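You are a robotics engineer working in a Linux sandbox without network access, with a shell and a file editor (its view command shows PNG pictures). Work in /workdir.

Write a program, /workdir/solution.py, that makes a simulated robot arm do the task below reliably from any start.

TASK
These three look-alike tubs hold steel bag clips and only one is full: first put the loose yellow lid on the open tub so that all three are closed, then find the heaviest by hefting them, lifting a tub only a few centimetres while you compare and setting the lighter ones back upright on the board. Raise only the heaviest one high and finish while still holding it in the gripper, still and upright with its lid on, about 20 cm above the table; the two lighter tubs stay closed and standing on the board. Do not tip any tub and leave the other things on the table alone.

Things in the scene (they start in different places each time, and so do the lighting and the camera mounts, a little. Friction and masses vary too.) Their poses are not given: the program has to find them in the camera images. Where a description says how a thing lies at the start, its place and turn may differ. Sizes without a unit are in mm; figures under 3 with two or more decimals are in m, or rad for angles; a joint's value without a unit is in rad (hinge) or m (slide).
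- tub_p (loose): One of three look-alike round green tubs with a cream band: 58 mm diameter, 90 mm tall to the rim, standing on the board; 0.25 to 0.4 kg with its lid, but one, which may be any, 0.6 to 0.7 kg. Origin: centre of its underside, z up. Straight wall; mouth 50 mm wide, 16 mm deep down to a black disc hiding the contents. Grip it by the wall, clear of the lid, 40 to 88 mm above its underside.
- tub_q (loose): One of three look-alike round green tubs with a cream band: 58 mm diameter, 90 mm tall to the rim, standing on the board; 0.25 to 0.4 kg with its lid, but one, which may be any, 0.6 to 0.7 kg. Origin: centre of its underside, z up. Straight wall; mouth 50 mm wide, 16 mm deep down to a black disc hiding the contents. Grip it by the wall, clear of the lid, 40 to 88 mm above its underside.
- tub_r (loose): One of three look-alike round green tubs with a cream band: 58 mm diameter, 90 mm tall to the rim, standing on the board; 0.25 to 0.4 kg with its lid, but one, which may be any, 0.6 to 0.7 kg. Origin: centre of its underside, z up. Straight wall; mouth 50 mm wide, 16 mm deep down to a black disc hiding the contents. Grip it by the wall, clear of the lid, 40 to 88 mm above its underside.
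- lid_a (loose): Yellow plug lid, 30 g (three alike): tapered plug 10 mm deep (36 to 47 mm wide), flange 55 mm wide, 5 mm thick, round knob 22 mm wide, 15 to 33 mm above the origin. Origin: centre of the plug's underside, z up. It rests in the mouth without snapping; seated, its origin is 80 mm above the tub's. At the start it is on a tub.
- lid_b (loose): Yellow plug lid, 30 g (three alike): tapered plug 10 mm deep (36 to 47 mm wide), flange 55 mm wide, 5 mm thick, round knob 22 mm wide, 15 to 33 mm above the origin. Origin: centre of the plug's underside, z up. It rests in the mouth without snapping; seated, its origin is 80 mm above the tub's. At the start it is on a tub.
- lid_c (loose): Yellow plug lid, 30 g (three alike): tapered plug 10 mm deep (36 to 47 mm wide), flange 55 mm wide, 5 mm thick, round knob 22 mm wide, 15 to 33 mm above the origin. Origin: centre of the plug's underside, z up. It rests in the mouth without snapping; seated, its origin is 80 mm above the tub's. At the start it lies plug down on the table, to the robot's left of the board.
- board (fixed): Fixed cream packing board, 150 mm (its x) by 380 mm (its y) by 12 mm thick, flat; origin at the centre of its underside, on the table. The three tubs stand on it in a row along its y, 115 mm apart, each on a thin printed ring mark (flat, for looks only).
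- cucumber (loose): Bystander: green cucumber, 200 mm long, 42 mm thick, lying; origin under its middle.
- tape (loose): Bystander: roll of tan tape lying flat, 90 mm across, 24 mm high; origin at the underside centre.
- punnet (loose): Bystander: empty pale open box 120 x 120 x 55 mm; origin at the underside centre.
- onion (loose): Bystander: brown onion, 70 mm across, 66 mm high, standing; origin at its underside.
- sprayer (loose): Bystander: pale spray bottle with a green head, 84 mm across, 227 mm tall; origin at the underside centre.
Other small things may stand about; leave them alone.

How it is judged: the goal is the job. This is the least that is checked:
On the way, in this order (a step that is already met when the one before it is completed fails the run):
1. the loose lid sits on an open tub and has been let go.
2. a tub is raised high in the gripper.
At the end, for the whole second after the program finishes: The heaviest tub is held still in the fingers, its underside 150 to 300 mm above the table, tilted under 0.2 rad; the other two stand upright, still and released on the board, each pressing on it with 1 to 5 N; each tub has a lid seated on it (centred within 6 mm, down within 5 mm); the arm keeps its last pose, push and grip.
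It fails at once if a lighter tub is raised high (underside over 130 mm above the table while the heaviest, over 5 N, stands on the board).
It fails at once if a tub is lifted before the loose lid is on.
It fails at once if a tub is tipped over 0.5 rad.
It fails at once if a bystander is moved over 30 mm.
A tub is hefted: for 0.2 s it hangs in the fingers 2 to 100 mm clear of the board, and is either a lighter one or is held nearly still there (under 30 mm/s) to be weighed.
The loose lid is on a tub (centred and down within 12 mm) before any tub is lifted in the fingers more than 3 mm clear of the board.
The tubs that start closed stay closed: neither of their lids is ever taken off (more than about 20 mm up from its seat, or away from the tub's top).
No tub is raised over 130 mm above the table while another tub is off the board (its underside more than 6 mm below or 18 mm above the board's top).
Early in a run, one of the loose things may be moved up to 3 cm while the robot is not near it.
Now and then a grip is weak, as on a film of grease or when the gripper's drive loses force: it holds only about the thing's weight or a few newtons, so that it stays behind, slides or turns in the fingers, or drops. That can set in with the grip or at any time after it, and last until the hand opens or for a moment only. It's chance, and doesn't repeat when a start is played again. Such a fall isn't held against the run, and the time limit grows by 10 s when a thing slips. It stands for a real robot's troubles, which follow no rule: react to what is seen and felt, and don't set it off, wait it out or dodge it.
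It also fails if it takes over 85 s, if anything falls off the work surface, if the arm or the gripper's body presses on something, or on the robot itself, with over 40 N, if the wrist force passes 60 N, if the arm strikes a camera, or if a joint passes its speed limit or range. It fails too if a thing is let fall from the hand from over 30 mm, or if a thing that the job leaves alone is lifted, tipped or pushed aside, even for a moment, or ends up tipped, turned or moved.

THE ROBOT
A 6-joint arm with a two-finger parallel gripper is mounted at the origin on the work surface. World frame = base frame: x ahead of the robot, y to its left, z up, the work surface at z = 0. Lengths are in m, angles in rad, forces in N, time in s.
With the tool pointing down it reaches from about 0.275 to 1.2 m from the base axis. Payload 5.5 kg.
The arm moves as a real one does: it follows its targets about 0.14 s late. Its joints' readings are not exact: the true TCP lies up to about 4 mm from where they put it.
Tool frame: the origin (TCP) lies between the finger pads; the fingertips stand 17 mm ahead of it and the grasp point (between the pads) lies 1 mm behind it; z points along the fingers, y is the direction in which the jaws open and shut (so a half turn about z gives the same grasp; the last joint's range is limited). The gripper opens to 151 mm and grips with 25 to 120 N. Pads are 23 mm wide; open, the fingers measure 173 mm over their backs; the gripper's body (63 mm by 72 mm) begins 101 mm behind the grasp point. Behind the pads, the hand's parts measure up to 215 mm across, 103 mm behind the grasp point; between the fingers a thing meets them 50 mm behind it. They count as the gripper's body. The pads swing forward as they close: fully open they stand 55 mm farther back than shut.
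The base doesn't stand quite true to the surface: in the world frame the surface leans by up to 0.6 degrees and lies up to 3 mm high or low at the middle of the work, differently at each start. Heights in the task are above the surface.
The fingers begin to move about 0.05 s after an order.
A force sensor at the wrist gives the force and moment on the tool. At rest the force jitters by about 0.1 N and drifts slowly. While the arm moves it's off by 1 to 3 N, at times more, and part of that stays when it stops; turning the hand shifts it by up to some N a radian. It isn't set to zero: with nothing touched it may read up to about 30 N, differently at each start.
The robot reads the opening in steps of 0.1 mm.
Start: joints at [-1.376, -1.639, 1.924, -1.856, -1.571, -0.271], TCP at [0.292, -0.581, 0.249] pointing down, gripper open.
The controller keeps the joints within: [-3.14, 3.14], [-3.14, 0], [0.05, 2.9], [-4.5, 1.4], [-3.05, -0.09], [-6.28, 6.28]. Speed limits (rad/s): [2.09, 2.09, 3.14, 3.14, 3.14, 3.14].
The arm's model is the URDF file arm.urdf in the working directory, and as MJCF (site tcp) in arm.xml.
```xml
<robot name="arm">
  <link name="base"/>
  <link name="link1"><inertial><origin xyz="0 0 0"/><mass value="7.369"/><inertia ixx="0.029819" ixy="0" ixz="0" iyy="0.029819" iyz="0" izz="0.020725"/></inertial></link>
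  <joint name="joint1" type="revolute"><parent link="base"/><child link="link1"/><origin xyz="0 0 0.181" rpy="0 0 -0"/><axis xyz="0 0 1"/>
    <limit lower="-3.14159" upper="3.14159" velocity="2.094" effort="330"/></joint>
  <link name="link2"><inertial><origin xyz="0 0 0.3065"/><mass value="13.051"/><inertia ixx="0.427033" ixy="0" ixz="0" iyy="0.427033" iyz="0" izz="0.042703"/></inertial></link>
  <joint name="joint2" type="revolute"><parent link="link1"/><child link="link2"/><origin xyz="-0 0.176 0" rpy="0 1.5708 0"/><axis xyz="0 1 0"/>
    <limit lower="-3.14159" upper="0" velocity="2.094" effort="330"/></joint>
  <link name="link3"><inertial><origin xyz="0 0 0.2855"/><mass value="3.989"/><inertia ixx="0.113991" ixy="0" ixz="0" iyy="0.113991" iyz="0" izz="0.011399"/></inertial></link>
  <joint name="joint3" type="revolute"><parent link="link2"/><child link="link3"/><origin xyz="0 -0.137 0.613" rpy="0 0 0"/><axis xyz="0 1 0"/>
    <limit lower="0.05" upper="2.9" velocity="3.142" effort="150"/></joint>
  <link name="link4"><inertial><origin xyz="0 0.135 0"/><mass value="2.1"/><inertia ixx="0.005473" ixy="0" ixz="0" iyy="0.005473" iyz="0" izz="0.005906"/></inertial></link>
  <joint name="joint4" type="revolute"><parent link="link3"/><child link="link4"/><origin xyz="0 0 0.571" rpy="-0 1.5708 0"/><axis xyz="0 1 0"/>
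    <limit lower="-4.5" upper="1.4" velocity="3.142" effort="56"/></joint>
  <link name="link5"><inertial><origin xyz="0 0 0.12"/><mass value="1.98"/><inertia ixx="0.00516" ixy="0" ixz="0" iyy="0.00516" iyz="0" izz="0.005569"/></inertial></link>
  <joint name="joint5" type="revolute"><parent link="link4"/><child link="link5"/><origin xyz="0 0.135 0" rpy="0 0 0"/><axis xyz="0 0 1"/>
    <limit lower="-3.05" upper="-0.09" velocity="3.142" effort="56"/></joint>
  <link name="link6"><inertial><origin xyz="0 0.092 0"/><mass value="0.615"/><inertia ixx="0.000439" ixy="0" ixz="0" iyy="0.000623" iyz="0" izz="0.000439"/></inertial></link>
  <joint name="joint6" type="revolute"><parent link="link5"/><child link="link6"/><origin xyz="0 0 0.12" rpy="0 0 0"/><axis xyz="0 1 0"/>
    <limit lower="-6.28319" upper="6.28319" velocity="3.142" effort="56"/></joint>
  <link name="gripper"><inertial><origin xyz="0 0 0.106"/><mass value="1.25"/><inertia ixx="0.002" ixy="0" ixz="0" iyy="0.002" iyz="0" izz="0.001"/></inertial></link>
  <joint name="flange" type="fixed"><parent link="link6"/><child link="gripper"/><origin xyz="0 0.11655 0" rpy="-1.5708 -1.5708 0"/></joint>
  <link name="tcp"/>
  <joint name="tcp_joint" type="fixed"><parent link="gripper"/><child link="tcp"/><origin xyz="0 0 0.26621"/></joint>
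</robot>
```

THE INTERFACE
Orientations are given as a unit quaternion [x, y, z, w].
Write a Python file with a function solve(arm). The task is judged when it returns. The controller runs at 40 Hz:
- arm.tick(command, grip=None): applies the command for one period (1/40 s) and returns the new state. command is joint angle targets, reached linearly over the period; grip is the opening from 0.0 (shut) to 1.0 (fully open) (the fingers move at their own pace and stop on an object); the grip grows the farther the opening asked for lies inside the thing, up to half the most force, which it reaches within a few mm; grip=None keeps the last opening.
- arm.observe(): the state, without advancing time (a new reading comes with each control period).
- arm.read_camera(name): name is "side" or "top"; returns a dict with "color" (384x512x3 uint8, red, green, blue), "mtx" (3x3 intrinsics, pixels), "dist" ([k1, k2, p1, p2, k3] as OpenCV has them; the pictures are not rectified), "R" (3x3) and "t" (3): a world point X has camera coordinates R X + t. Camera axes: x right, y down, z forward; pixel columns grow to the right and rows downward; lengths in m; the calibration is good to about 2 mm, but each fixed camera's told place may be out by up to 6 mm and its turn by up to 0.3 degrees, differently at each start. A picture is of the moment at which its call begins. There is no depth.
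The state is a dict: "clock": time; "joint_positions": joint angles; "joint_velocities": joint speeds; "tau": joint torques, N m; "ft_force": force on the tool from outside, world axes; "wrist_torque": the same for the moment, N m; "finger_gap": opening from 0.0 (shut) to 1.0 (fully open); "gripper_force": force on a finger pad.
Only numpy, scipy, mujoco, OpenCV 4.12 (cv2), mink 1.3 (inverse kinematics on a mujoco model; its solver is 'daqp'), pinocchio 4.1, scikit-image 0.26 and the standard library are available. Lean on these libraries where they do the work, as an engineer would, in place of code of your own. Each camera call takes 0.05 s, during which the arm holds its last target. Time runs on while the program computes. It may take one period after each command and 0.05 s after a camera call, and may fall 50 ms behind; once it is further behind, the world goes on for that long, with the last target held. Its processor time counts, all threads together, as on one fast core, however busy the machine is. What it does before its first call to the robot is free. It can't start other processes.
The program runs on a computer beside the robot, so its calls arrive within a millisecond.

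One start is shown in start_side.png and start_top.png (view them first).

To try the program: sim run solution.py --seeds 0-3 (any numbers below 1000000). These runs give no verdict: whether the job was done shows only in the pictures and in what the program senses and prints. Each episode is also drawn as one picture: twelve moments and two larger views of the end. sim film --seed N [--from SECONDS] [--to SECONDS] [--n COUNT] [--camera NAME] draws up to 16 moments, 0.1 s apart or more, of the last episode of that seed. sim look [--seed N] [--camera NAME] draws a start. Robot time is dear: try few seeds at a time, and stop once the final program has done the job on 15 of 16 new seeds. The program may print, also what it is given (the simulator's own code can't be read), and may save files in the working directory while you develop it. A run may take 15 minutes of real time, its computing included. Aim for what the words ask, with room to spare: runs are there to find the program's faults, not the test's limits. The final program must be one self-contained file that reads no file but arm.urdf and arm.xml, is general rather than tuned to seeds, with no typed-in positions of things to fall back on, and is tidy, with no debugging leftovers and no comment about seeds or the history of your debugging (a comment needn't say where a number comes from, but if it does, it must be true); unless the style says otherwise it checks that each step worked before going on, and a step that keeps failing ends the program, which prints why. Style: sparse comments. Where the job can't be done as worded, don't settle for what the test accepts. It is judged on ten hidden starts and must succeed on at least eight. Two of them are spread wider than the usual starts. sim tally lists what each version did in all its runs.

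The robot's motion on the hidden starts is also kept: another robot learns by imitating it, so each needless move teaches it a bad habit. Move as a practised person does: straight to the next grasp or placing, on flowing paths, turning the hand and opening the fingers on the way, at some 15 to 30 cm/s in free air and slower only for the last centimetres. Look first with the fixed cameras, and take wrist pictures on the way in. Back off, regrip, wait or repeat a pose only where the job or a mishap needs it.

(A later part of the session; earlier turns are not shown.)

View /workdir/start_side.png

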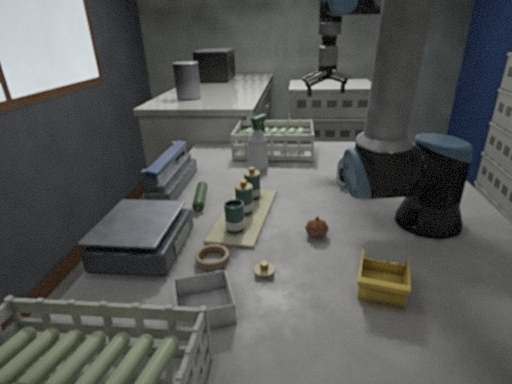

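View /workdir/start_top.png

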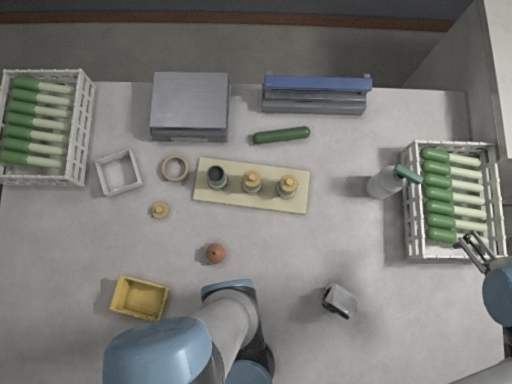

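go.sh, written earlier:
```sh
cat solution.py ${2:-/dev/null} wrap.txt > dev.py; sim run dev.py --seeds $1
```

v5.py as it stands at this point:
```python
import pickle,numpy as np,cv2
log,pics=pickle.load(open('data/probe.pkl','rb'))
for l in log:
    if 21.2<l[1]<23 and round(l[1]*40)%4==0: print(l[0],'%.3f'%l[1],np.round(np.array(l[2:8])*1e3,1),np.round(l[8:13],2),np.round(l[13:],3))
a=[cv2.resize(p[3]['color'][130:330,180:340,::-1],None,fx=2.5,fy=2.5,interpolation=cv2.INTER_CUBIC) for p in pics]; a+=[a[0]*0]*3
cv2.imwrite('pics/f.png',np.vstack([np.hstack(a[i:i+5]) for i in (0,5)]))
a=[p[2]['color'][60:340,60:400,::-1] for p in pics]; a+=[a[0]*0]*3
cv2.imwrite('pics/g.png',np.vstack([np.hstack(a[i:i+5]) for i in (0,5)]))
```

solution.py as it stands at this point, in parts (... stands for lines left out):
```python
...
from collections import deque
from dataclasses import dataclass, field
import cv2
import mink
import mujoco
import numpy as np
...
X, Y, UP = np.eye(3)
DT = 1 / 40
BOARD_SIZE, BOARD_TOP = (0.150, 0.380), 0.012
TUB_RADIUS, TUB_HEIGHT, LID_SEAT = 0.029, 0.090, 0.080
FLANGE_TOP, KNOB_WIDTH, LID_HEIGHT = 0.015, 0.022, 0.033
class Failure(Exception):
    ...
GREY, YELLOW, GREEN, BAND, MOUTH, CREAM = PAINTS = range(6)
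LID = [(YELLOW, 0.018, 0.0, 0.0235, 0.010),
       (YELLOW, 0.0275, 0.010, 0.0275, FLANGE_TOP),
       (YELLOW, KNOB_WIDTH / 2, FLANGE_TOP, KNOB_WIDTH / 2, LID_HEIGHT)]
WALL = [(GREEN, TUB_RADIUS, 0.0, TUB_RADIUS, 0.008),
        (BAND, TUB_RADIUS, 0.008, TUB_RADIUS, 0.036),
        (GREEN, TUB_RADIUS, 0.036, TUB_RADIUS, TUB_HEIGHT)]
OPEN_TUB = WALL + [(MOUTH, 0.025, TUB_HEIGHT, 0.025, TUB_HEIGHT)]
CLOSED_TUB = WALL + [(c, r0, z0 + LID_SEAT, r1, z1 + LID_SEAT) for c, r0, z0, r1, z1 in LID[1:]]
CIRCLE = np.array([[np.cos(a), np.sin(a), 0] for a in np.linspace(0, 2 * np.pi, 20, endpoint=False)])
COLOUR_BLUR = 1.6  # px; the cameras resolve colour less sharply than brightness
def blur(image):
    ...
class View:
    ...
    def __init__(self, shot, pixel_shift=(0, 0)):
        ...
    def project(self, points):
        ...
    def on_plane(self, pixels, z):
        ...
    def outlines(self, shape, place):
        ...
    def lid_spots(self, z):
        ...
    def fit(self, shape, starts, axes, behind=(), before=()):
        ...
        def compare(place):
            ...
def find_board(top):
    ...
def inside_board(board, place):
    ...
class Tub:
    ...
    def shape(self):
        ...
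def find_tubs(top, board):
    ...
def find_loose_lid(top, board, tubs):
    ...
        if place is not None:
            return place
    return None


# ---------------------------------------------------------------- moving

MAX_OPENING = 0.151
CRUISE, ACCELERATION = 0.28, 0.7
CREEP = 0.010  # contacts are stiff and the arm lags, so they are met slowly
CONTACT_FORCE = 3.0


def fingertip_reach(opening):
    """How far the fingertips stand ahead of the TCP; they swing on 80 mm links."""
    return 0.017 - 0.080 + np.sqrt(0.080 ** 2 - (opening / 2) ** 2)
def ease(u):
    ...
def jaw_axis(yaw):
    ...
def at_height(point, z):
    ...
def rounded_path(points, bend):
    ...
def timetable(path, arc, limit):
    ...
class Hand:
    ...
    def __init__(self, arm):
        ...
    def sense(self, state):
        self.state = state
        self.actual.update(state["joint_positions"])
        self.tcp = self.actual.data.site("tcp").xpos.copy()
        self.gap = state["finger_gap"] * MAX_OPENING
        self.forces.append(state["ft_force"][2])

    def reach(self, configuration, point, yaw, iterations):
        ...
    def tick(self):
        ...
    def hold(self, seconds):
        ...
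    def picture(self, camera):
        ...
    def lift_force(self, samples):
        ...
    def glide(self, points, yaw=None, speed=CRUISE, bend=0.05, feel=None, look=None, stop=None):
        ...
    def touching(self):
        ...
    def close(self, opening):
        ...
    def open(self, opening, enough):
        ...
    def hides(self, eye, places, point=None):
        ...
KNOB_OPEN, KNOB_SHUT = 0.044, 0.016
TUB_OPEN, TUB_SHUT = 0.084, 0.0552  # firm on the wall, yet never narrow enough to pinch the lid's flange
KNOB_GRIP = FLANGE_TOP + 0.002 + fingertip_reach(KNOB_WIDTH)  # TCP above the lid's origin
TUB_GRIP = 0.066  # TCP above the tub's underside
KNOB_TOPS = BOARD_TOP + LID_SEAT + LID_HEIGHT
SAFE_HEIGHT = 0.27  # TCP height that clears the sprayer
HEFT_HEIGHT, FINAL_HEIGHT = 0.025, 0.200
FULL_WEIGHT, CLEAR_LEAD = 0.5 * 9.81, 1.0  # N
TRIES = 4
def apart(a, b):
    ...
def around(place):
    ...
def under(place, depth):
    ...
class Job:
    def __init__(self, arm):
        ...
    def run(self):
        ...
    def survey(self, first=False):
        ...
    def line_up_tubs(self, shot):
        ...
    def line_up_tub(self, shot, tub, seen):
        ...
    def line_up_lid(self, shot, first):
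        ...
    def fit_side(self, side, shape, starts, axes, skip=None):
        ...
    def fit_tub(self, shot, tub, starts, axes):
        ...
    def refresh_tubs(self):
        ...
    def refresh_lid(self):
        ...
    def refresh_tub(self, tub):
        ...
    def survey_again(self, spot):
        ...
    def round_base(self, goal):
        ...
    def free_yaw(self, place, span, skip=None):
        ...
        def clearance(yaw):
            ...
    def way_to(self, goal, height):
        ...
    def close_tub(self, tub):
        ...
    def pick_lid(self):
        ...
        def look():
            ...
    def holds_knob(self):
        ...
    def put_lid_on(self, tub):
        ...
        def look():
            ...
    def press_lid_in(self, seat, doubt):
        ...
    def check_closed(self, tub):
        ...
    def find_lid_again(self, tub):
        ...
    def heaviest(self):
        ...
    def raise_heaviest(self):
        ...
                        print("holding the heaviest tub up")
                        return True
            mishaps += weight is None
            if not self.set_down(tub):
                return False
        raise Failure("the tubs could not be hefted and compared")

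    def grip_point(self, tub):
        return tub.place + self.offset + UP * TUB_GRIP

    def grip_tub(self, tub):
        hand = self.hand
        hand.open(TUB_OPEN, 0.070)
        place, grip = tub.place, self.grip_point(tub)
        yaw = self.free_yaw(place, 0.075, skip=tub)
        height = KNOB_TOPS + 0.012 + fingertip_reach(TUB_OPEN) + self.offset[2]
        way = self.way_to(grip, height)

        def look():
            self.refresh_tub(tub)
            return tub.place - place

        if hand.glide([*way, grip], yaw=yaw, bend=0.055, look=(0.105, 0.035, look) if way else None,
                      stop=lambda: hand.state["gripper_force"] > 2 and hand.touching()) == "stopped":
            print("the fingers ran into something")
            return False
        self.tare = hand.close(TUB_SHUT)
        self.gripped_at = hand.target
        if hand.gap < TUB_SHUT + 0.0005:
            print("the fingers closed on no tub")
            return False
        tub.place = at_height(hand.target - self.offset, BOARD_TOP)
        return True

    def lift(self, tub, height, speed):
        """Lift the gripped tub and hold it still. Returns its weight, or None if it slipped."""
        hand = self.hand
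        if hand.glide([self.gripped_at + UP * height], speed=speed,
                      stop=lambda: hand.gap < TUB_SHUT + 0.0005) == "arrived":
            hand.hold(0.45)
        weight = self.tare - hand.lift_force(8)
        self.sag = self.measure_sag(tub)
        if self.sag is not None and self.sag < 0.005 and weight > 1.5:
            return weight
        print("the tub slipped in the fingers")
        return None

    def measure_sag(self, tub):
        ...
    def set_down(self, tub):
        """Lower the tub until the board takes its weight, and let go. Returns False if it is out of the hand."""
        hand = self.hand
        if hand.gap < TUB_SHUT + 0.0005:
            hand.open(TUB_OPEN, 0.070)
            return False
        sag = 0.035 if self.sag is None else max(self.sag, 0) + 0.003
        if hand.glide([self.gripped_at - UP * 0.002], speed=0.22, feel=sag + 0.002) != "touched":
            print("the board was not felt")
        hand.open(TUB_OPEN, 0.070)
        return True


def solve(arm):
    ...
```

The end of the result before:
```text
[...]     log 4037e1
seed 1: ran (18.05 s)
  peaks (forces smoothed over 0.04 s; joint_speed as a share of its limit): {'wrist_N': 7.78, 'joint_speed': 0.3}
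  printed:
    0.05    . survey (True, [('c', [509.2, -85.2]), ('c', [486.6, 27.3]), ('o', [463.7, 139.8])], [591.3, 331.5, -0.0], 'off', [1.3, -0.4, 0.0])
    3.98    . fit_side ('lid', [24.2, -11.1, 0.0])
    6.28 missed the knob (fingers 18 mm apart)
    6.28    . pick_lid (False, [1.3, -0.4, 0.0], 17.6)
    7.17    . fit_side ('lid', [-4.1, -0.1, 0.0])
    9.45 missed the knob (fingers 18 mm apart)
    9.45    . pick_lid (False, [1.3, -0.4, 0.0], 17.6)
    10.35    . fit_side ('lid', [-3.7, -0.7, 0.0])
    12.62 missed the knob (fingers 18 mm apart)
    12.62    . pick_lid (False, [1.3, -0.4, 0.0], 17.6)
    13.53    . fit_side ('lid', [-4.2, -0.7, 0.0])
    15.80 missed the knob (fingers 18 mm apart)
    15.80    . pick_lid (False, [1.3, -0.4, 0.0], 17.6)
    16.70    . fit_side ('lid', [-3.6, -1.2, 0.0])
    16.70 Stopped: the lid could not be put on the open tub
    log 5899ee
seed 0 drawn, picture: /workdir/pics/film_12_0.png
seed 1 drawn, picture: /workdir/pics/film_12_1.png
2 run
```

```bash
cd /workdir; cat > lg.py <<'E'
import pickle,sys,numpy as np,mujoco,cv2
M=mujoco.MjModel.from_xml_path('arm.xml'); D=mujoco.MjData(M)
def fk(q): D.qpos[:]=q; mujoco.mj_kinematics(M,D); return D.site_xpos[0].copy()
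def load(n): return pickle.load(open(f'data/run_{n}.pkl','rb'))
if __name__=='__main__':
    log,pics,msg=load(sys.argv[1]); a,b=map(float,sys.argv[2:4]); k=int(sys.argv[4]) if len(sys.argv)>4 else 1
    for q,g,s in [l for l in log if a<=l[2]['clock']<=b][::k]:
        print('%.3f'%s['clock'],(fk(q)*1e3).round(1),(fk(s['joint_positions'])*1e3).round(1),s['ft_force'].round(1),'g %.1f %.2f %.1f'%(g*151,s['finger_gap']*151,s['gripper_force']))
E
python lg.py 4037e1 3.8 6.0 1; sim film --seed 0 --from 4.5 --to 6.3 --n 8
```

```text
3.800 [408.  375.  162.7] [405.1 345.5 177.4] [ 4.2  6.  -9.1] g 44.0 43.95 0.0
3.825 [408.5 379.2 159.4] [405.8 351.4 174.8] [ 4.7  6.2 -9.4] g 44.0 43.95 0.0
3.850 [409.  383.2 155.9] [406.5 357.1 172.1] [ 4.5  6.4 -9.4] g 44.0 43.95 0.0
3.875 [409.4 386.7 152.3] [407.1 362.5 169.2] [ 4.5  7.  -9.3] g 44.0 43.95 0.0
3.900 [409.8 389.9 148.5] [407.7 367.5 166.2] [  4.1   6.3 -10.3] g 44.0 43.95 0.0
3.925 [410.1 392.8 144.4] [408.2 372.2 163. ] [ 3.6  6.9 -9.9] g 44.0 43.95 0.0
3.950 [410.4 395.3 140.3] [408.7 376.6 159.7] [ 3.9  7.  -9.9] g 44.0 43.95 0.0
3.975 [410.7 397.3 136. ] [409.2 380.6 156.2] [ 3.7  6.6 -9.6] g 44.0 43.95 0.0
4.000 [410.9 398.8 131.8] [409.6 384.2 152.5] [ 3.3  7.2 -9.6] g 44.0 43.95 0.0
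4.025 [411.  400.1 127.2] [410.  387.5 148.7] [ 3.6  7.4 -9.5] g 44.0 43.95 0.0
4.050 [411.1 401.  122.4] [410.3 390.4 144.8] [ 4.1  6.7 -9.4] g 44.0 43.95 0.0
4.075 [411.2 401.5 112.5] [410.6 392.9 140.7] [ 4.2  6.3 -9. ] g 44.0 43.95 0.0
4.150 [411.4 399.6 101. ] [411.1 398.1 126.8] [  4.2   6.1 -12.4] g 44.0 43.95 0.0
4.175 [411.7 397.3  94.7] [411.1 398.9 122.4] [ 3.1  6.3 -8.8] g 44.0 43.95 0.0
4.200 [412.  394.8  88.8] [411.4 399.4 117.9] [ 4.3  7.  -7.7] g 44.0 43.95 0.0
4.225 [412.4 392.2  83.3] [411.7 399.3 112.8] [ 4.1  6.7 -8.4] g 44.0 43.95 0.0
4.250 [412.7 389.9  78.3] [412.  398.6 107.3] [ 3.9  6.6 -9. ] g 44.0 43.95 0.0
4.275 [412.9 387.9  73.7] [412.2 397.4 101.7] [ 4.   6.6 -9.5] g 44.0 43.95 0.0
4.300 [413.1 386.4  69.5] [412.3 395.8  96. ] [  4.    6.  -10.1] g 44.0 43.95 0.0
4.325 [413.3 385.2  65.8] [412.4 394.   90.6] [  3.4   5.9 -10.6] g 44.0 43.95 0.0
4.350 [413.4 384.5  62.4] [412.6 392.3  85.3] [  3.9   5.  -11.6] g 44.0 43.95 0.0
4.375 [413.4 384.   59.4] [412.7 390.6  80.5] [  3.2   5.9 -11.1] g 44.0 43.95 0.0
4.400 [413.4 383.8  56.8] [412.8 389.   75.9] [  3.3   5.4 -11.2] g 44.0 43.95 0.0
4.425 [413.4 383.8  54.4] [412.9 387.7  71.8] [  3.3   5.  -11.3] g 44.0 43.95 0.0
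4.450 [413.4 383.8  52.3] [413.  386.7  68. ] [  4.2   5.3 -11.5] g 44.0 43.95 0.0
4.475 [413.4 383.8  50.4] [413.  385.8  64.5] [  4.1   5.6 -11.4] g 44.0 43.95 0.0
4.500 [413.4 383.8  48.7] [413.1 385.2  61.4] [  3.9   5.2 -11.2] g 44.0 43.95 0.0
4.525 [413.4 383.8  47.2] [413.1 384.8  58.6] [  4.    5.8 -11.1] g 44.0 43.95 0.0
4.550 [413.4 383.8  45.9] [413.2 384.5  56.1] [  4.2   5.9 -11.1] g 44.0 43.95 0.0
4.575 [413.4 383.8  44.7] [413.3 384.3  53.9] [  3.8   5.6 -10.9] g 44.0 43.95 0.0
4.600 [413.4 383.8  43.6] [413.3 384.1  51.9] [  4.    5.8 -10.7] g 44.0 43.95 0.0
4.625 [413.4 383.8  42.7] [413.3 384.   50.1] [  4.    5.3 -10.6] g 44.0 43.95 0.0
4.650 [413.4 383.8  41.8] [413.3 383.9  48.4] [  4.    5.6 -10.7] g 44.0 43.95 0.0
4.675 [413.4 383.8  41. ] [413.3 383.9  46.9] [  3.7   5.3 -10.6] g 44.0 43.95 0.0
4.700 [413.4 383.8  40.4] [413.3 383.8  45.6] [  3.6   5.4 -10.4] g 44.0 43.95 0.0
4.725 [413.4 383.8  39.8] [413.3 383.8  44.4] [  3.9   5.7 -10.4] g 44.0 43.95 0.0
4.750 [413.4 383.8  39.2] [413.3 383.8  43.4] [  3.6   5.3 -10.1] g 44.0 43.95 0.0
4.775 [413.4 383.8  38.7] [413.3 383.8  42.5] [  3.6   5.4 -10.3] g 44.0 43.95 0.0
4.800 [413.4 383.8  38.3] [413.3 383.8  41.6] [  3.7   5.6 -10.5] g 44.0 43.95 0.0
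4.825 [413.4 383.8  37.9] [413.3 383.8  40.9] [  3.8   5.7 -10.5] g 44.0 43.95 0.0
4.850 [413.4 383.8  37.6] [413.4 383.8  40.2] [  3.8   5.4 -10.4] g 44.0 43.95 0.0
4.875 [413.4 383.8  37.3] [413.4 383.8  39.6] [  3.8   5.5 -10.3] g 44.0 43.95 0.0
4.900 [413.4 383.8  37. ] [413.4 383.8  39.1] [  3.9   5.6 -10.1] g 44.0 43.95 0.0
4.925 [413.4 383.8  36.7] [413.4 383.8  38.6] [  3.8   5.7 -10.1] g 44.0 43.95 0.0
4.950 [413.4 383.8  36.5] [413.4 383.8  38.2] [  3.8   5.8 -10.2] g 44.0 43.95 0.0
4.975 [413.4 383.8  36.2] [413.4 383.8  37.8] [  3.8   5.6 -10.3] g 44.0 43.95 0.0
5.000 [413.4 383.8  36. ] [413.4 383.8  37.5] [  3.8   5.6 -10.2] g 44.0 43.95 0.0
5.025 [413.4 383.8  35.7] [413.4 383.8  37.2] [  3.7   5.7 -10.2] g 44.0 43.95 0.0
5.050 [413.4 383.8  35.5] [413.4 383.8  36.9] [  3.7   5.6 -10.1] g 44.0 43.95 0.0
5.075 [413.4 383.8  35.2] [413.4 383.8  36.6] [  3.8   5.5 -10.2] g 44.0 43.95 0.0
5.100 [413.4 383.8  35. ] [413.4 383.8  36.3] [  3.6   5.7 -10.3] g 44.0 43.95 0.0
5.125 [413.4 383.8  34.7] [413.4 383.8  36. ] [  3.4   5.6 -10.2] g 44.0 43.95 0.0
5.150 [413.4 383.8  34.5] [413.4 383.8  35.8] [  3.4   5.6 -10.2] g 44.0 43.95 0.0
5.175 [413.4 383.8  34.2] [413.4 383.8  35.5] [  3.6   5.4 -10.1] g 44.0 43.95 0.0
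5.200 [413.4 383.8  34. ] [413.4 383.8  35.3] [  3.7   5.5 -10.2] g 44.0 43.95 0.0
5.225 [413.4 383.8  33.7] [413.4 383.8  35. ] [  3.8   5.5 -10. ] g 44.0 43.95 0.0
5.250 [413.4 383.8  33.5] [413.4 383.8  34.8] [ 3.7  5.3 -9.9] g 44.0 43.95 0.0
5.275 [413.4 383.8  33.2] [413.4 383.8  34.5] [  3.7   5.5 -10. ] g 44.0 43.95 0.0
5.300 [413.4 383.8  33. ] [413.4 383.8  34.3] [  3.9   5.6 -10.1] g 44.0 43.95 0.0
5.325 [413.4 383.8  32.7] [413.4 383.8  34. ] [  3.8   5.7 -10.2] g 44.0 43.95 0.0
5.350 [413.4 383.8  32.5] [413.4 383.8  33.8] [ 3.8  5.8 -9.8] g 44.0 43.95 0.0
5.375 [413.4 383.8  32.2] [413.4 383.8  33.5] [  3.7   5.8 -10. ] g 44.0 43.95 0.0
5.400 [413.4 383.8  32. ] [413.4 383.8  33.3] [  3.6   5.9 -10.2] g 44.0 43.95 0.0
5.425 [413.4 383.8  31.7] [413.5 383.8  33. ] [0.8 3.7 0.6] g 44.0 43.95 5.8
5.450 [413.4 383.8  37.4] [413.6 383.9  33. ] [1.  4.3 3.6] g 16.0 44.08 6.7
5.475 [413.4 383.8  37.4] [413.7 384.   33.1] [ 3.4  5.9 -5.6] g 16.0 43.95 2.6
5.500 [413.4 383.8  37.4] [413.6 383.9  33.6] [  3.8   5.5 -10.1] g 16.0 41.47 0.2
5.525 [413.4 383.8  37.4] [413.5 383.9  34.2] [  3.6   5.4 -10.2] g 16.0 37.62 0.0
5.550 [413.4 383.8  37.4] [413.4 383.8  34.9] [ 3.7  5.7 -9.6] g 16.0 33.65 0.0
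5.575 [413.4 383.8  37.4] [413.5 383.8  35.6] [ 3.7  5.7 -9.6] g 16.0 29.68 0.0
5.600 [413.4 383.8  37.4] [413.5 383.8  36.1] [ 3.7  5.6 -9.7] g 16.0 25.70 0.0
5.625 [413.4 383.8  37.4] [413.5 383.9  36.5] [ 2.6  6.2 -9.3] g 16.0 21.73 1.9
5.650 [413.4 383.8  37.4] [413.6 383.9  36.8] [0.5 3.9 2. ] g 16.0 18.62 45.3
5.675 [413.4 383.8  37.4] [413.7 384.   37.2] [  4.3   5.6 -10.1] g 16.0 17.76 55.5
5.700 [413.4 383.8  37.4] [413.7 383.9  37.2] [  3.7   5.7 -10.2] g 16.0 17.63 56.6
5.725 [413.4 383.8  37.4] [413.6 383.9  37.3] [  3.8   5.5 -10.3] g 16.0 17.63 56.7
5.750 [413.4 383.8  37.4] [413.5 383.9  37.3] [  3.8   5.6 -10.4] g 44.0 17.63 56.7
5.775 [413.4 383.8  37.4] [413.5 383.8  37.3] [  3.8   5.6 -10.3] g 44.0 17.63 56.7
5.800 [413.4 383.8  37.4] [413.5 383.8  37.3] [  3.7   5.7 -10.3] g 44.0 20.36 19.6
5.825 [413.4 383.8  37.4] [413.4 383.8  37.3] [  3.7   5.6 -10.1] g 44.0 24.09 0.0
5.850 [413.4 383.8  37.4] [413.4 383.8  37.3] [  3.8   5.6 -10.1] g 44.0 27.94 0.0
5.875 [413.4 383.8  37.4] [413.4 383.8  37.3] [  3.8   5.6 -10. ] g 44.0 32.03 0.0
5.900 [413.4 383.8  37.4] [413.4 383.8  37.3] [ 3.7  5.6 -9.9] g 44.0 36.01 0.0
5.925 [413.4 383.8  37.4] [413.4 383.8  37.3] [  3.8   5.7 -10. ] g 44.0 39.98 0.0
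5.950 [413.4 383.8  37.4] [413.4 383.8  37.4] [  3.9   5.7 -10. ] g 44.0 43.21 0.0
5.975 [413.4 383.8  37.8] [413.4 383.8  37.4] [  3.8   5.7 -10. ] g 44.0 43.83 0.0
6.000 [413.4 383.8  38.3] [413.4 383.8  37.4] [  4.    5.7 -10.2] g 44.0 43.95 0.0
picture: /workdir/pics/part_0_0.png
```

```bash
cd /workdir; python - <<'E'
s=open('solution.py').read()
s=s.replace('MAX_OPENING = 0.151\n','MAX_OPENING = 0.151\nFINGER_FLEX = 7.8e-5  # m/N by which the opening reads too small under load\n')
s=s.replace('state["finger_gap"] * MAX_OPENING\n','state["finger_gap"] * MAX_OPENING + state["gripper_force"] * FINGER_FLEX\n')
s=s.replace("hand.gap < TUB_SHUT + 0.0005:","not self.holds_tub():").replace("stop=lambda: hand.gap < TUB_SHUT + 0.0005)","stop=lambda: not self.holds_tub())")
s=s.replace("    def grip_point(self","    def holds_tub(self):\n        return self.hand.gap > 2 * TUB_RADIUS - 0.002\n\n    def grip_point(self")
open('solution.py','w').write(s)
E
sh go.sh 0-2
```

```text
seed 0: ran (21.75 s)
  peaks (forces smoothed over 0.04 s; joint_speed as a share of its limit): {'wrist_N': 15.54, 'joint_speed': 0.39}
  printed:
    0.05    . survey (True, [('c', [534.9, -259.3]), ('o', [560.9, -146.7]), ('c', [584.8, -33.8])], [414.7, 402.1, -0.0], 'off', [-3.5, -0.6, 0.0])
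    4.08    . fit_side ('lid', [2.2, -17.7, 0.0])
    5.67    . pick_lid (True, [-3.5, -0.6, 4.1], 22.1)
    8.78    . fit_side ('lid', [0.1, 0.0, -6.7])
    10.15    . press_lid_in (True, 'seat err', [0.0, -0.0, -1.7], [-3.6, -0.6, 2.8])
    10.45    . fit_side ('tub', [-1.3, 0.0, 1.4])
    10.45 the lid is on
    12.22    . fit_side ('tub', [2.4, 0.0, -1.5])
    12.22 tub 2 weighs 2.77 N
    13.50    . set_down (True, 0.7)
    14.12    . fit_side ('tub', [0.3, 2.2, 0.0])
    15.93    . fit_side ('tub', [-1.2, 0.0, -1.2])
    15.93 tub 1 weighs 3.48 N
    16.15    . set_down (True, 25.0)
    17.07    . fit_side ('tub', [0.3, -1.0, 0.0])
    18.82    . fit_side ('tub', [-0.0, 0.0, -1.6])
    18.82 tub 3 weighs 5.98 N
    20.40    . fit_side ('tub', [-0.4, 0.0, -1.1])
    20.40 holding the heaviest tub up
    log 4037e1
seed 1: ran (22.17 s)
  peaks (forces smoothed over 0.04 s; joint_speed as a share of its limit): {'wrist_N': 12.15, 'joint_speed': 0.3}
  printed:
    0.05    . survey (True, [('c', [509.2, -85.2]), ('c', [486.6, 27.3]), ('o', [463.7, 139.8])], [591.3, 331.5, -0.0], 'off', [1.3, -0.4, 0.0])
    3.98    . fit_side ('lid', [24.2, -11.1, 0.0])
    6.22    . pick_lid (True, [1.3, -0.4, -2.4], 22.1)
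    8.22    . fit_side ('lid', [-3.1, 0.0, -16.4])
    9.93    . press_lid_in (True, 'seat err', [0.3, -0.1, -6.0], [4.4, -0.4, 5.9])
    10.22    . fit_side ('tub', [1.2, 0.0, 1.3])
    10.22 the lid is on
    12.00    . fit_side ('tub', [-0.9, 0.0, -1.6])
    12.00 tub 3 weighs 3.15 N
    13.15    . set_down (True, 2.0)
    13.78    . fit_side ('tub', [0.4, 0.5, 0.0])
    15.57    . fit_side ('tub', [-0.4, 0.0, -1.1])
    15.57 tub 2 weighs 2.65 N
    16.82    . set_down (True, 0.7)
    17.45    . fit_side ('tub', [-0.3, 2.5, 0.0])
    19.25    . fit_side ('tub', [-0.2, 0.0, -0.3])
    19.25 tub 1 weighs 6.22 N
    20.82    . fit_side ('tub', [-1.1, 0.0, -1.2])
    20.82 holding the heaviest tub up
    log 5899ee
seed 2: ran (18.02 s)
  peaks (forces smoothed over 0.04 s; joint_speed as a share of its limit): {'wrist_N': 15.55, 'joint_speed': 0.3}
  printed:
    0.05    . survey (True, [('c', [430.8, -172.3]), ('c', [447.7, -58.5]), ('o', [464.4, 55.9])], [595.2, 341.1, -0.0], 'off', [-0.7, 0.7, 0.0])
    4.00    . fit_side ('lid', [14.6, 11.3, 0.0])
    5.95    . pick_lid (True, [-0.7, 0.7, 0.7], 22.1)
    8.28    . fit_side ('lid', [2.0, 0.0, -11.1])
    9.47    . press_lid_in (True, 'seat err', [0.1, 0.0, -0.6], [-2.7, 0.7, 3.8])
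    9.78    . fit_side ('tub', [-0.7, 0.0, 1.6])
    9.78 the lid is on
    11.50    . fit_side ('tub', [0.4, 0.0, -0.9])
    11.50 tub 3 weighs 2.59 N
    12.68    . set_down (True, 1.1)
    13.30    . fit_side ('tub', [-1.2, -2.3, 0.0])
    15.10    . fit_side ('tub', [-0.2, 0.0, -1.2])
    15.10 tub 2 weighs 6.12 N
    16.68    . fit_side ('tub', [0.4, 0.0, -1.9])
    16.68 holding the heaviest tub up
    log 5747b3
seed 0 drawn, picture: /workdir/pics/film_15_0.png
seed 1 drawn, picture: /workdir/pics/film_15_1.png
seed 2 drawn, picture: /workdir/pics/film_15_2.png
3 run
```

```bash
cd /workdir; python lg.py 4037e1 14.7 16.6 1 | cut -c1-120; echo; python lg.py 5899ee 11.9 13.4 2; cat > pv.py <<'E'
import sys
from lg import *
from solution import View
rows=[]
for n in sys.argv[1:]:
    log,pics,msg=load(n); r=[]
    for t,c,p in pics:
        if c!='side' or t<1: continue
        l=min(log,key=lambda l:abs(l[2]['clock']-t)); v=View(p); u=v.project(fk(l[2]['joint_positions'])-[0,0,.02])[0].astype(int)
        im=cv2.resize(cv2.getRectSubPix(p['color'],(56,80),tuple(map(float,u)))[...,::-1],None,fx=4,fy=4,interpolation=cv2.INTER_CUBIC)
        cv2.putText(im,'%.1f'%t,(2,16),0,.6,(0,0,255),2); r.append(im)
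    r+=[r[0]*0]*(-len(r)%9); rows+=[np.hstack(r[i:i+9]) for i in range(0,len(r),9)]
cv2.imwrite('pics/f.png',np.vstack(rows))
E
python pv.py 4037e1 5899ee 5747b3
```

View /workdir/pics/f.png

View /workdir/pics/film_15_1.png

```text
14.700 [ 531.3 -259.8   80.6] [ 531.6 -258.7   93.8] [  3.7   5.4 -11.4] g 84.0 83.94 0.0
14.725 [ 531.3 -259.8   79.8] [ 531.5 -259.    90.9] [  3.7   4.9 -10.9] g 84.0 83.94 0.0
14.750 [ 531.3 -259.8   79.3] [ 531.4 -259.2   88.2] [  3.6   5.3 -11.1] g 84.0 83.94 0.0
14.775 [ 531.3 -259.8   79. ] [ 531.2 -259.3   86. ] [  3.8   5.4 -10.6] g 84.0 83.94 0.0
14.800 [ 531.3 -259.8   79. ] [ 531.2 -259.4   84.1] [  3.7   5.5 -10.9] g 55.2 83.94 0.0
14.825 [ 531.3 -259.8   79. ] [ 531.1 -259.4   82.7] [  3.4   5.8 -11. ] g 55.2 83.94 0.0
14.850 [ 531.3 -259.8   79. ] [ 531.1 -259.5   81.6] [  3.6   5.6 -11.2] g 55.2 81.45 0.0
14.875 [ 531.3 -259.8   79. ] [ 531.1 -259.5   80.8] [  3.8   5.4 -11.1] g 55.2 77.60 0.0
14.900 [ 531.3 -259.8   79. ] [ 531.1 -259.6   80.2] [  3.6   5.5 -10.8] g 55.2 73.63 0.0
14.925 [ 531.3 -259.8   79. ] [ 531.1 -259.6   79.8] [  3.9   5.4 -10.7] g 55.2 69.66 0.0
14.950 [ 531.3 -259.8   79. ] [ 531.2 -259.7   79.6] [  3.8   5.6 -10.5] g 55.2 65.68 0.0
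14.975 [ 531.3 -259.8   79. ] [ 531.2 -259.7   79.4] [ 7.2  5.5 -7.7] g 55.2 61.71 2.0
15.000 [ 531.3 -259.8   79. ] [ 531.4 -259.8   79.4] [ 0.6  8.5 10.5] g 55.2 57.86 16.2
15.025 [ 531.3 -259.8   79. ] [ 531.7 -260.1   79.8] [1.2 8.1 3.3] g 55.2 56.74 52.5
15.050 [ 531.3 -259.8   79. ] [ 531.7 -260.2   79.8] [0.3 9.5 4.1] g 55.2 56.74 54.8
15.075 [ 531.3 -259.8   79. ] [ 531.7 -260.2   79.8] [0.3 9.4 4.9] g 55.2 56.74 54.8
15.100 [ 531.3 -259.8   79.5] [ 531.7 -260.2   79.8] [0.2 9.6 5.2] g 55.2 56.74 54.8
15.125 [ 531.3 -259.8   80. ] [ 531.7 -260.2   79.8] [0.5 9.3 3.9] g 55.2 56.74 54.9
15.150 [ 531.3 -259.8   81. ] [ 531.7 -260.1   79.9] [ 2.   8.  -0.7] g 55.2 56.74 55.0
15.175 [ 531.3 -259.8   82.6] [ 531.7 -260.1   80. ] [ 5.   5.4 -8.6] g 55.2 56.62 55.1
15.200 [ 531.3 -259.8   84.5] [ 531.5 -260.    80.1] [  4.    5.3 -14.2] g 55.2 56.62 55.5
15.225 [ 531.3 -259.8   86.9] [ 531.3 -259.8   80.4] [  3.6   6.  -14.8] g 55.2 56.62 55.6
15.250 [ 531.3 -259.8   89.8] [ 531.  -259.6   81. ] [  3.7   6.1 -15.2] g 55.2 56.62 55.6
15.275 [ 531.3 -259.8   93. ] [ 530.9 -259.5   82. ] [  3.7   5.8 -15.3] g 55.2 56.62 55.6
15.300 [ 531.3 -259.8   95.9] [ 530.8 -259.4   83.5] [  3.5   5.7 -15.3] g 55.2 56.62 55.6
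15.325 [ 531.3 -259.8   98.3] [ 530.8 -259.4   85.4] [  3.3   5.9 -15.2] g 55.2 56.62 55.6
15.350 [ 531.3 -259.8  100.3] [ 530.8 -259.4   87.6] [  3.9   5.5 -14.7] g 55.2 56.62 55.6
15.375 [ 531.3 -259.8  101.9] [ 530.9 -259.4   89.9] [  4.    5.4 -13.6] g 55.2 56.62 55.6
15.400 [ 531.3 -259.8  103. ] [ 531.  -259.5   92.3] [  3.8   5.6 -13. ] g 55.2 56.62 55.6
15.425 [ 531.3 -259.8  103.5] [ 531.  -259.6   94.6] [  4.2   5.8 -12.8] g 55.2 56.62 55.6
15.450 [ 531.3 -259.8  104. ] [ 531.1 -259.7   96.6] [  4.1   6.  -12.3] g 55.2 56.62 55.6
15.475 [ 531.3 -259.8  104. ] [ 531.2 -259.7   98.4] [  3.8   5.6 -12.5] g 55.2 56.62 55.6
15.500 [ 531.3 -259.8  104. ] [ 531.2 -259.8   99.9] [  3.9   5.5 -12.2] g 55.2 56.62 55.6
15.525 [ 531.3 -259.8  104. ] [ 531.3 -259.8  101. ] [  3.6   5.6 -12.7] g 55.2 56.62 55.6
15.550 [ 531.3 -259.8  104. ] [ 531.3 -259.8  101.8] [  3.7   5.3 -13. ] g 55.2 56.62 55.6
15.575 [ 531.3 -259.8  104. ] [ 531.3 -259.8  102.4] [  3.7   5.4 -12.9] g 55.2 56.62 55.6
15.600 [ 531.3 -259.8  104. ] [ 531.2 -259.8  102.9] [  3.9   5.4 -13.1] g 55.2 56.62 55.6
15.625 [ 531.3 -259.8  104. ] [ 531.2 -259.7  103.1] [  4.1   5.8 -13.3] g 55.2 56.62 55.6
15.650 [ 531.3 -259.8  104. ] [ 531.2 -259.7  103.3] [  4.    5.5 -13.5] g 55.2 56.62 55.6
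15.675 [ 531.3 -259.8  104. ] [ 531.2 -259.7  103.5] [  4.1   5.7 -13.5] g 55.2 56.62 55.6
15.700 [ 531.3 -259.8  104. ] [ 531.1 -259.7  103.6] [  3.9   5.7 -13.5] g 55.2 56.62 55.6
15.725 [ 531.3 -259.8  104. ] [ 531.1 -259.7  103.6] [  4.    5.7 -13.6] g 55.2 56.62 55.6
15.750 [ 531.3 -259.8  104. ] [ 531.1 -259.6  103.7] [  4.    5.7 -13.7] g 55.2 56.62 55.6
15.775 [ 531.3 -259.8  104. ] [ 531.1 -259.6  103.7] [  3.9   5.8 -13.8] g 55.2 56.62 55.6
15.800 [ 531.3 -259.8  104. ] [ 531.1 -259.6  103.7] [  3.9   5.8 -13.7] g 55.2 56.62 55.6
15.825 [ 531.3 -259.8  104. ] [ 531.1 -259.6  103.7] [  3.9   5.7 -13.8] g 55.2 56.62 55.6
15.850 [ 531.3 -259.8  104. ] [ 531.1 -259.6  103.7] [  3.9   5.8 -13.7] g 55.2 56.62 55.6
15.875 [ 531.3 -259.8  104. ] [ 531.1 -259.6  103.7] [  3.9   5.7 -13.6] g 55.2 56.62 55.6
15.900 [ 531.3 -259.8  104. ] [ 531.1 -259.6  103.8] [  6.1   7.4 -17.3] g 55.2 56.00 26.9
15.925 [ 531.3 -259.8  104. ] [ 531.1 -259.6  103.7] [  4.2   5.4 -14.4] g 55.2 56.00 28.8
16.000 [ 531.3 -259.8  103.6] [ 531.1 -259.6  103.7] [  4.    5.8 -13.7] g 55.2 56.00 28.9
16.025 [ 531.3 -259.8  104.2] [ 531.1 -259.6  103.7] [  3.9   5.7 -13.5] g 84.0 56.00 28.9
16.050 [ 531.3 -259.8  104.2] [ 531.1 -259.6  103.7] [  3.9   5.7 -13.9] g 84.0 56.00 28.9
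16.075 [ 531.3 -259.8  104.2] [ 531.1 -259.6  103.7] [  3.7   5.9 -10.3] g 84.0 58.48 0.0
16.100 [ 531.3 -259.8  104.2] [ 531.1 -259.7  103.8] [ 4.1  5.8 -9.9] g 84.0 62.33 0.0
16.125 [ 531.3 -259.8  104.2] [ 531.2 -259.7  103.9] [ 4.   5.7 -9.9] g 84.0 66.30 0.0
16.150 [ 531.3 -259.8  104.2] [ 531.3 -259.8  104. ] [ 3.9  5.7 -9.9] g 84.0 70.28 0.0
16.175 [ 531.3 -259.8  104.7] [ 531.3 -259.8  104.1] [ 3.8  5.7 -9.8] g 84.0 74.25 0.0
16.200 [ 531.3 -259.8  105.2] [ 531.3 -259.8  104.2] [  3.8   5.7 -10.1] g 84.0 78.35 0.0
16.225 [ 531.3 -259.8  106.2] [ 531.3 -259.8  104.3] [  3.9   5.7 -10.2] g 84.0 82.32 0.0
16.250 [ 531.3 -259.7  107.7] [ 531.2 -259.8  104.4] [  3.9   5.6 -10.5] g 84.0 83.69 0.0
16.275 [ 531.4 -259.5  109.7] [ 531.2 -259.7  104.8] [  3.9   5.5 -10.8] g 84.0 83.94 0.0
16.300 [ 531.4 -259.2  112.1] [ 531.2 -259.7  105.3] [  3.9   5.4 -11. ] g 84.0 83.94 0.0
16.325 [ 531.6 -258.6  114.9] [ 531.2 -259.5  106.2] [  3.9   5.6 -11. ] g 84.0 83.94 0.0
16.350 [ 531.8 -257.7  118. ] [ 531.2 -259.4  107.4] [  3.7   5.1 -11.1] g 84.0 83.94 0.0
16.375 [ 532.1 -256.4  121.4] [ 531.2 -259.2  108.9] [  3.3   4.8 -11.3] g 84.0 83.94 0.0
16.400 [ 532.5 -254.4  125. ] [ 531.3 -258.9  110.8] [  3.1   4.7 -11. ] g 84.0 83.94 0.0
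16.425 [ 533.1 -251.7  128.5] [ 531.4 -258.3  113.1] [  3.    4.3 -11. ] g 84.0 83.94 0.0
16.450 [ 533.8 -248.5  131.7] [ 531.6 -257.5  115.7] [  2.9   4.2 -10.8] g 84.0 83.94 0.0
16.475 [ 534.6 -244.8  134.5] [ 531.9 -256.3  118.6] [  3.3   4.4 -10.6] g 84.0 83.94 0.0
16.500 [ 535.5 -240.5  136.9] [ 532.4 -254.6  121.6] [  3.5   4.3 -10. ] g 84.0 83.94 0.0
16.525 [ 536.6 -235.8  138.9] [ 532.9 -252.6  124.6] [ 3.4  4.7 -9.6] g 84.0 83.94 0.0
16.550 [ 537.7 -230.6  140.4] [ 533.6 -250.   127.6] [ 3.1  4.3 -9.6] g 84.0 83.94 0.0
16.575 [ 539.  -224.9  141.7] [ 534.3 -246.9  130.4] [ 3.1  4.  -9.4] g 84.0 83.94 0.0
16.600 [ 540.4 -218.7  142.5] [ 535.2 -243.3  133. ] [ 3.1  3.9 -9.2] g 84.0 83.94 0.0

11.900 [468.4 139.3 102.9] [468.1 139.3 102.6] [ 0.7 -5.7 -6.2] g 55.2 55.87 28.2
11.950 [468.4 139.3 102.9] [468.1 139.3 102.6] [ 0.6 -5.9 -6.2] g 55.2 55.87 28.2
12.000 [468.4 139.3 102.9] [468.  139.3 102.6] [ 0.8 -5.9 -6.3] g 55.2 55.87 28.2
12.100 [468.4 139.3 102. ] [468.  139.3 102.6] [ 0.7 -5.7 -6.2] g 55.2 55.87 28.2
12.150 [468.4 139.3  99.4] [468.1 139.3 102.4] [ 0.7 -5.8 -5.8] g 55.2 55.87 28.2
12.200 [468.4 139.3  95.7] [468.2 139.3 101.5] [ 0.7 -5.6 -5.1] g 55.2 55.87 28.2
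12.250 [468.4 139.3  92.6] [468.3 139.3  99.6] [ 0.7 -5.5 -5.4] g 55.2 55.87 28.2
12.300 [468.4 139.3  90.1] [468.2 139.3  96.9] [ 1.  -5.7 -5.7] g 55.2 55.87 28.2
12.350 [468.4 139.3  88.1] [468.1 139.3  94.1] [ 1.  -5.9 -6.5] g 55.2 55.87 28.2
12.400 [468.4 139.3  86.5] [468.  139.3  91.6] [ 0.8 -6.  -6.1] g 55.2 55.87 28.2
12.450 [468.4 139.3  85.3] [468.  139.3  89.4] [ 0.8 -5.8 -6.1] g 55.2 55.87 28.2
12.500 [468.4 139.3  84.3] [468.  139.3  87.6] [ 0.5 -5.7 -6. ] g 55.2 55.87 28.2
12.550 [468.4 139.3  83.5] [468.  139.3  86.1] [ 0.9 -5.7 -5.9] g 55.2 55.87 28.2
12.600 [468.4 139.3  82.8] [468.  139.3  84.9] [ 0.7 -5.6 -6. ] g 55.2 55.87 28.2
12.650 [468.4 139.3  82.3] [468.  139.3  83.9] [ 0.8 -5.6 -5.9] g 55.2 55.87 28.2
12.700 [468.4 139.3  81.7] [468.  139.3  83.1] [ 0.6 -5.7 -5.7] g 55.2 55.87 28.2
12.750 [468.4 139.3  81.2] [468.  139.3  82.4] [ 0.5 -5.9 -5.9] g 55.2 55.87 28.2
12.800 [468.4 139.3  80.7] [468.  139.3  81.8] [ 0.7 -5.7 -6. ] g 55.2 55.87 28.2
12.850 [468.4 139.3  80.2] [468.  139.3  81.3] [ 0.8 -5.6 -5.9] g 55.2 55.87 28.2
12.900 [468.4 139.3  79.7] [468.  139.3  80.8] [ 1.  -5.6 -6. ] g 55.2 55.87 28.2
12.950 [468.4 139.3  79.2] [468.  139.3  80.3] [ 0.8 -5.6 -5.8] g 55.2 55.87 28.2
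13.000 [468.4 139.3  78.7] [468.1 139.3  79.8] [-1.5 -5.1  3.8] g 55.2 56.00 29.0
13.050 [468.4 139.3  80.3] [468.4 139.3  79.8] [-2.3 -5.5  7.6] g 84.0 56.00 29.4
13.100 [468.4 139.3  80.3] [468.4 139.3  79.8] [ 0.7 -5.7 -2.5] g 84.0 62.33 0.0
13.150 [468.4 139.3  80.3] [468.4 139.3  80. ] [ 0.6 -5.7 -2.2] g 84.0 70.28 0.0
13.200 [468.4 139.3  81.2] [468.4 139.3  80.1] [ 0.7 -5.8 -2.2] g 84.0 78.22 0.0
13.250 [468.4 139.3  83.8] [468.3 139.3  80.4] [ 1.  -5.6 -2.8] g 84.0 83.69 0.0
13.300 [468.4 139.3  88.2] [468.2 139.3  81.4] [ 0.9 -5.5 -3.2] g 84.0 83.94 0.0
13.350 [468.4 139.   94.3] [468.1 139.3  83.5] [ 1.  -5.8 -3.8] g 84.0 83.94 0.0
13.400 [468.6 138.1 102.1] [468.1 139.2  87. ] [ 0.7 -5.8 -3.9] g 84.0 83.94 0.0
```

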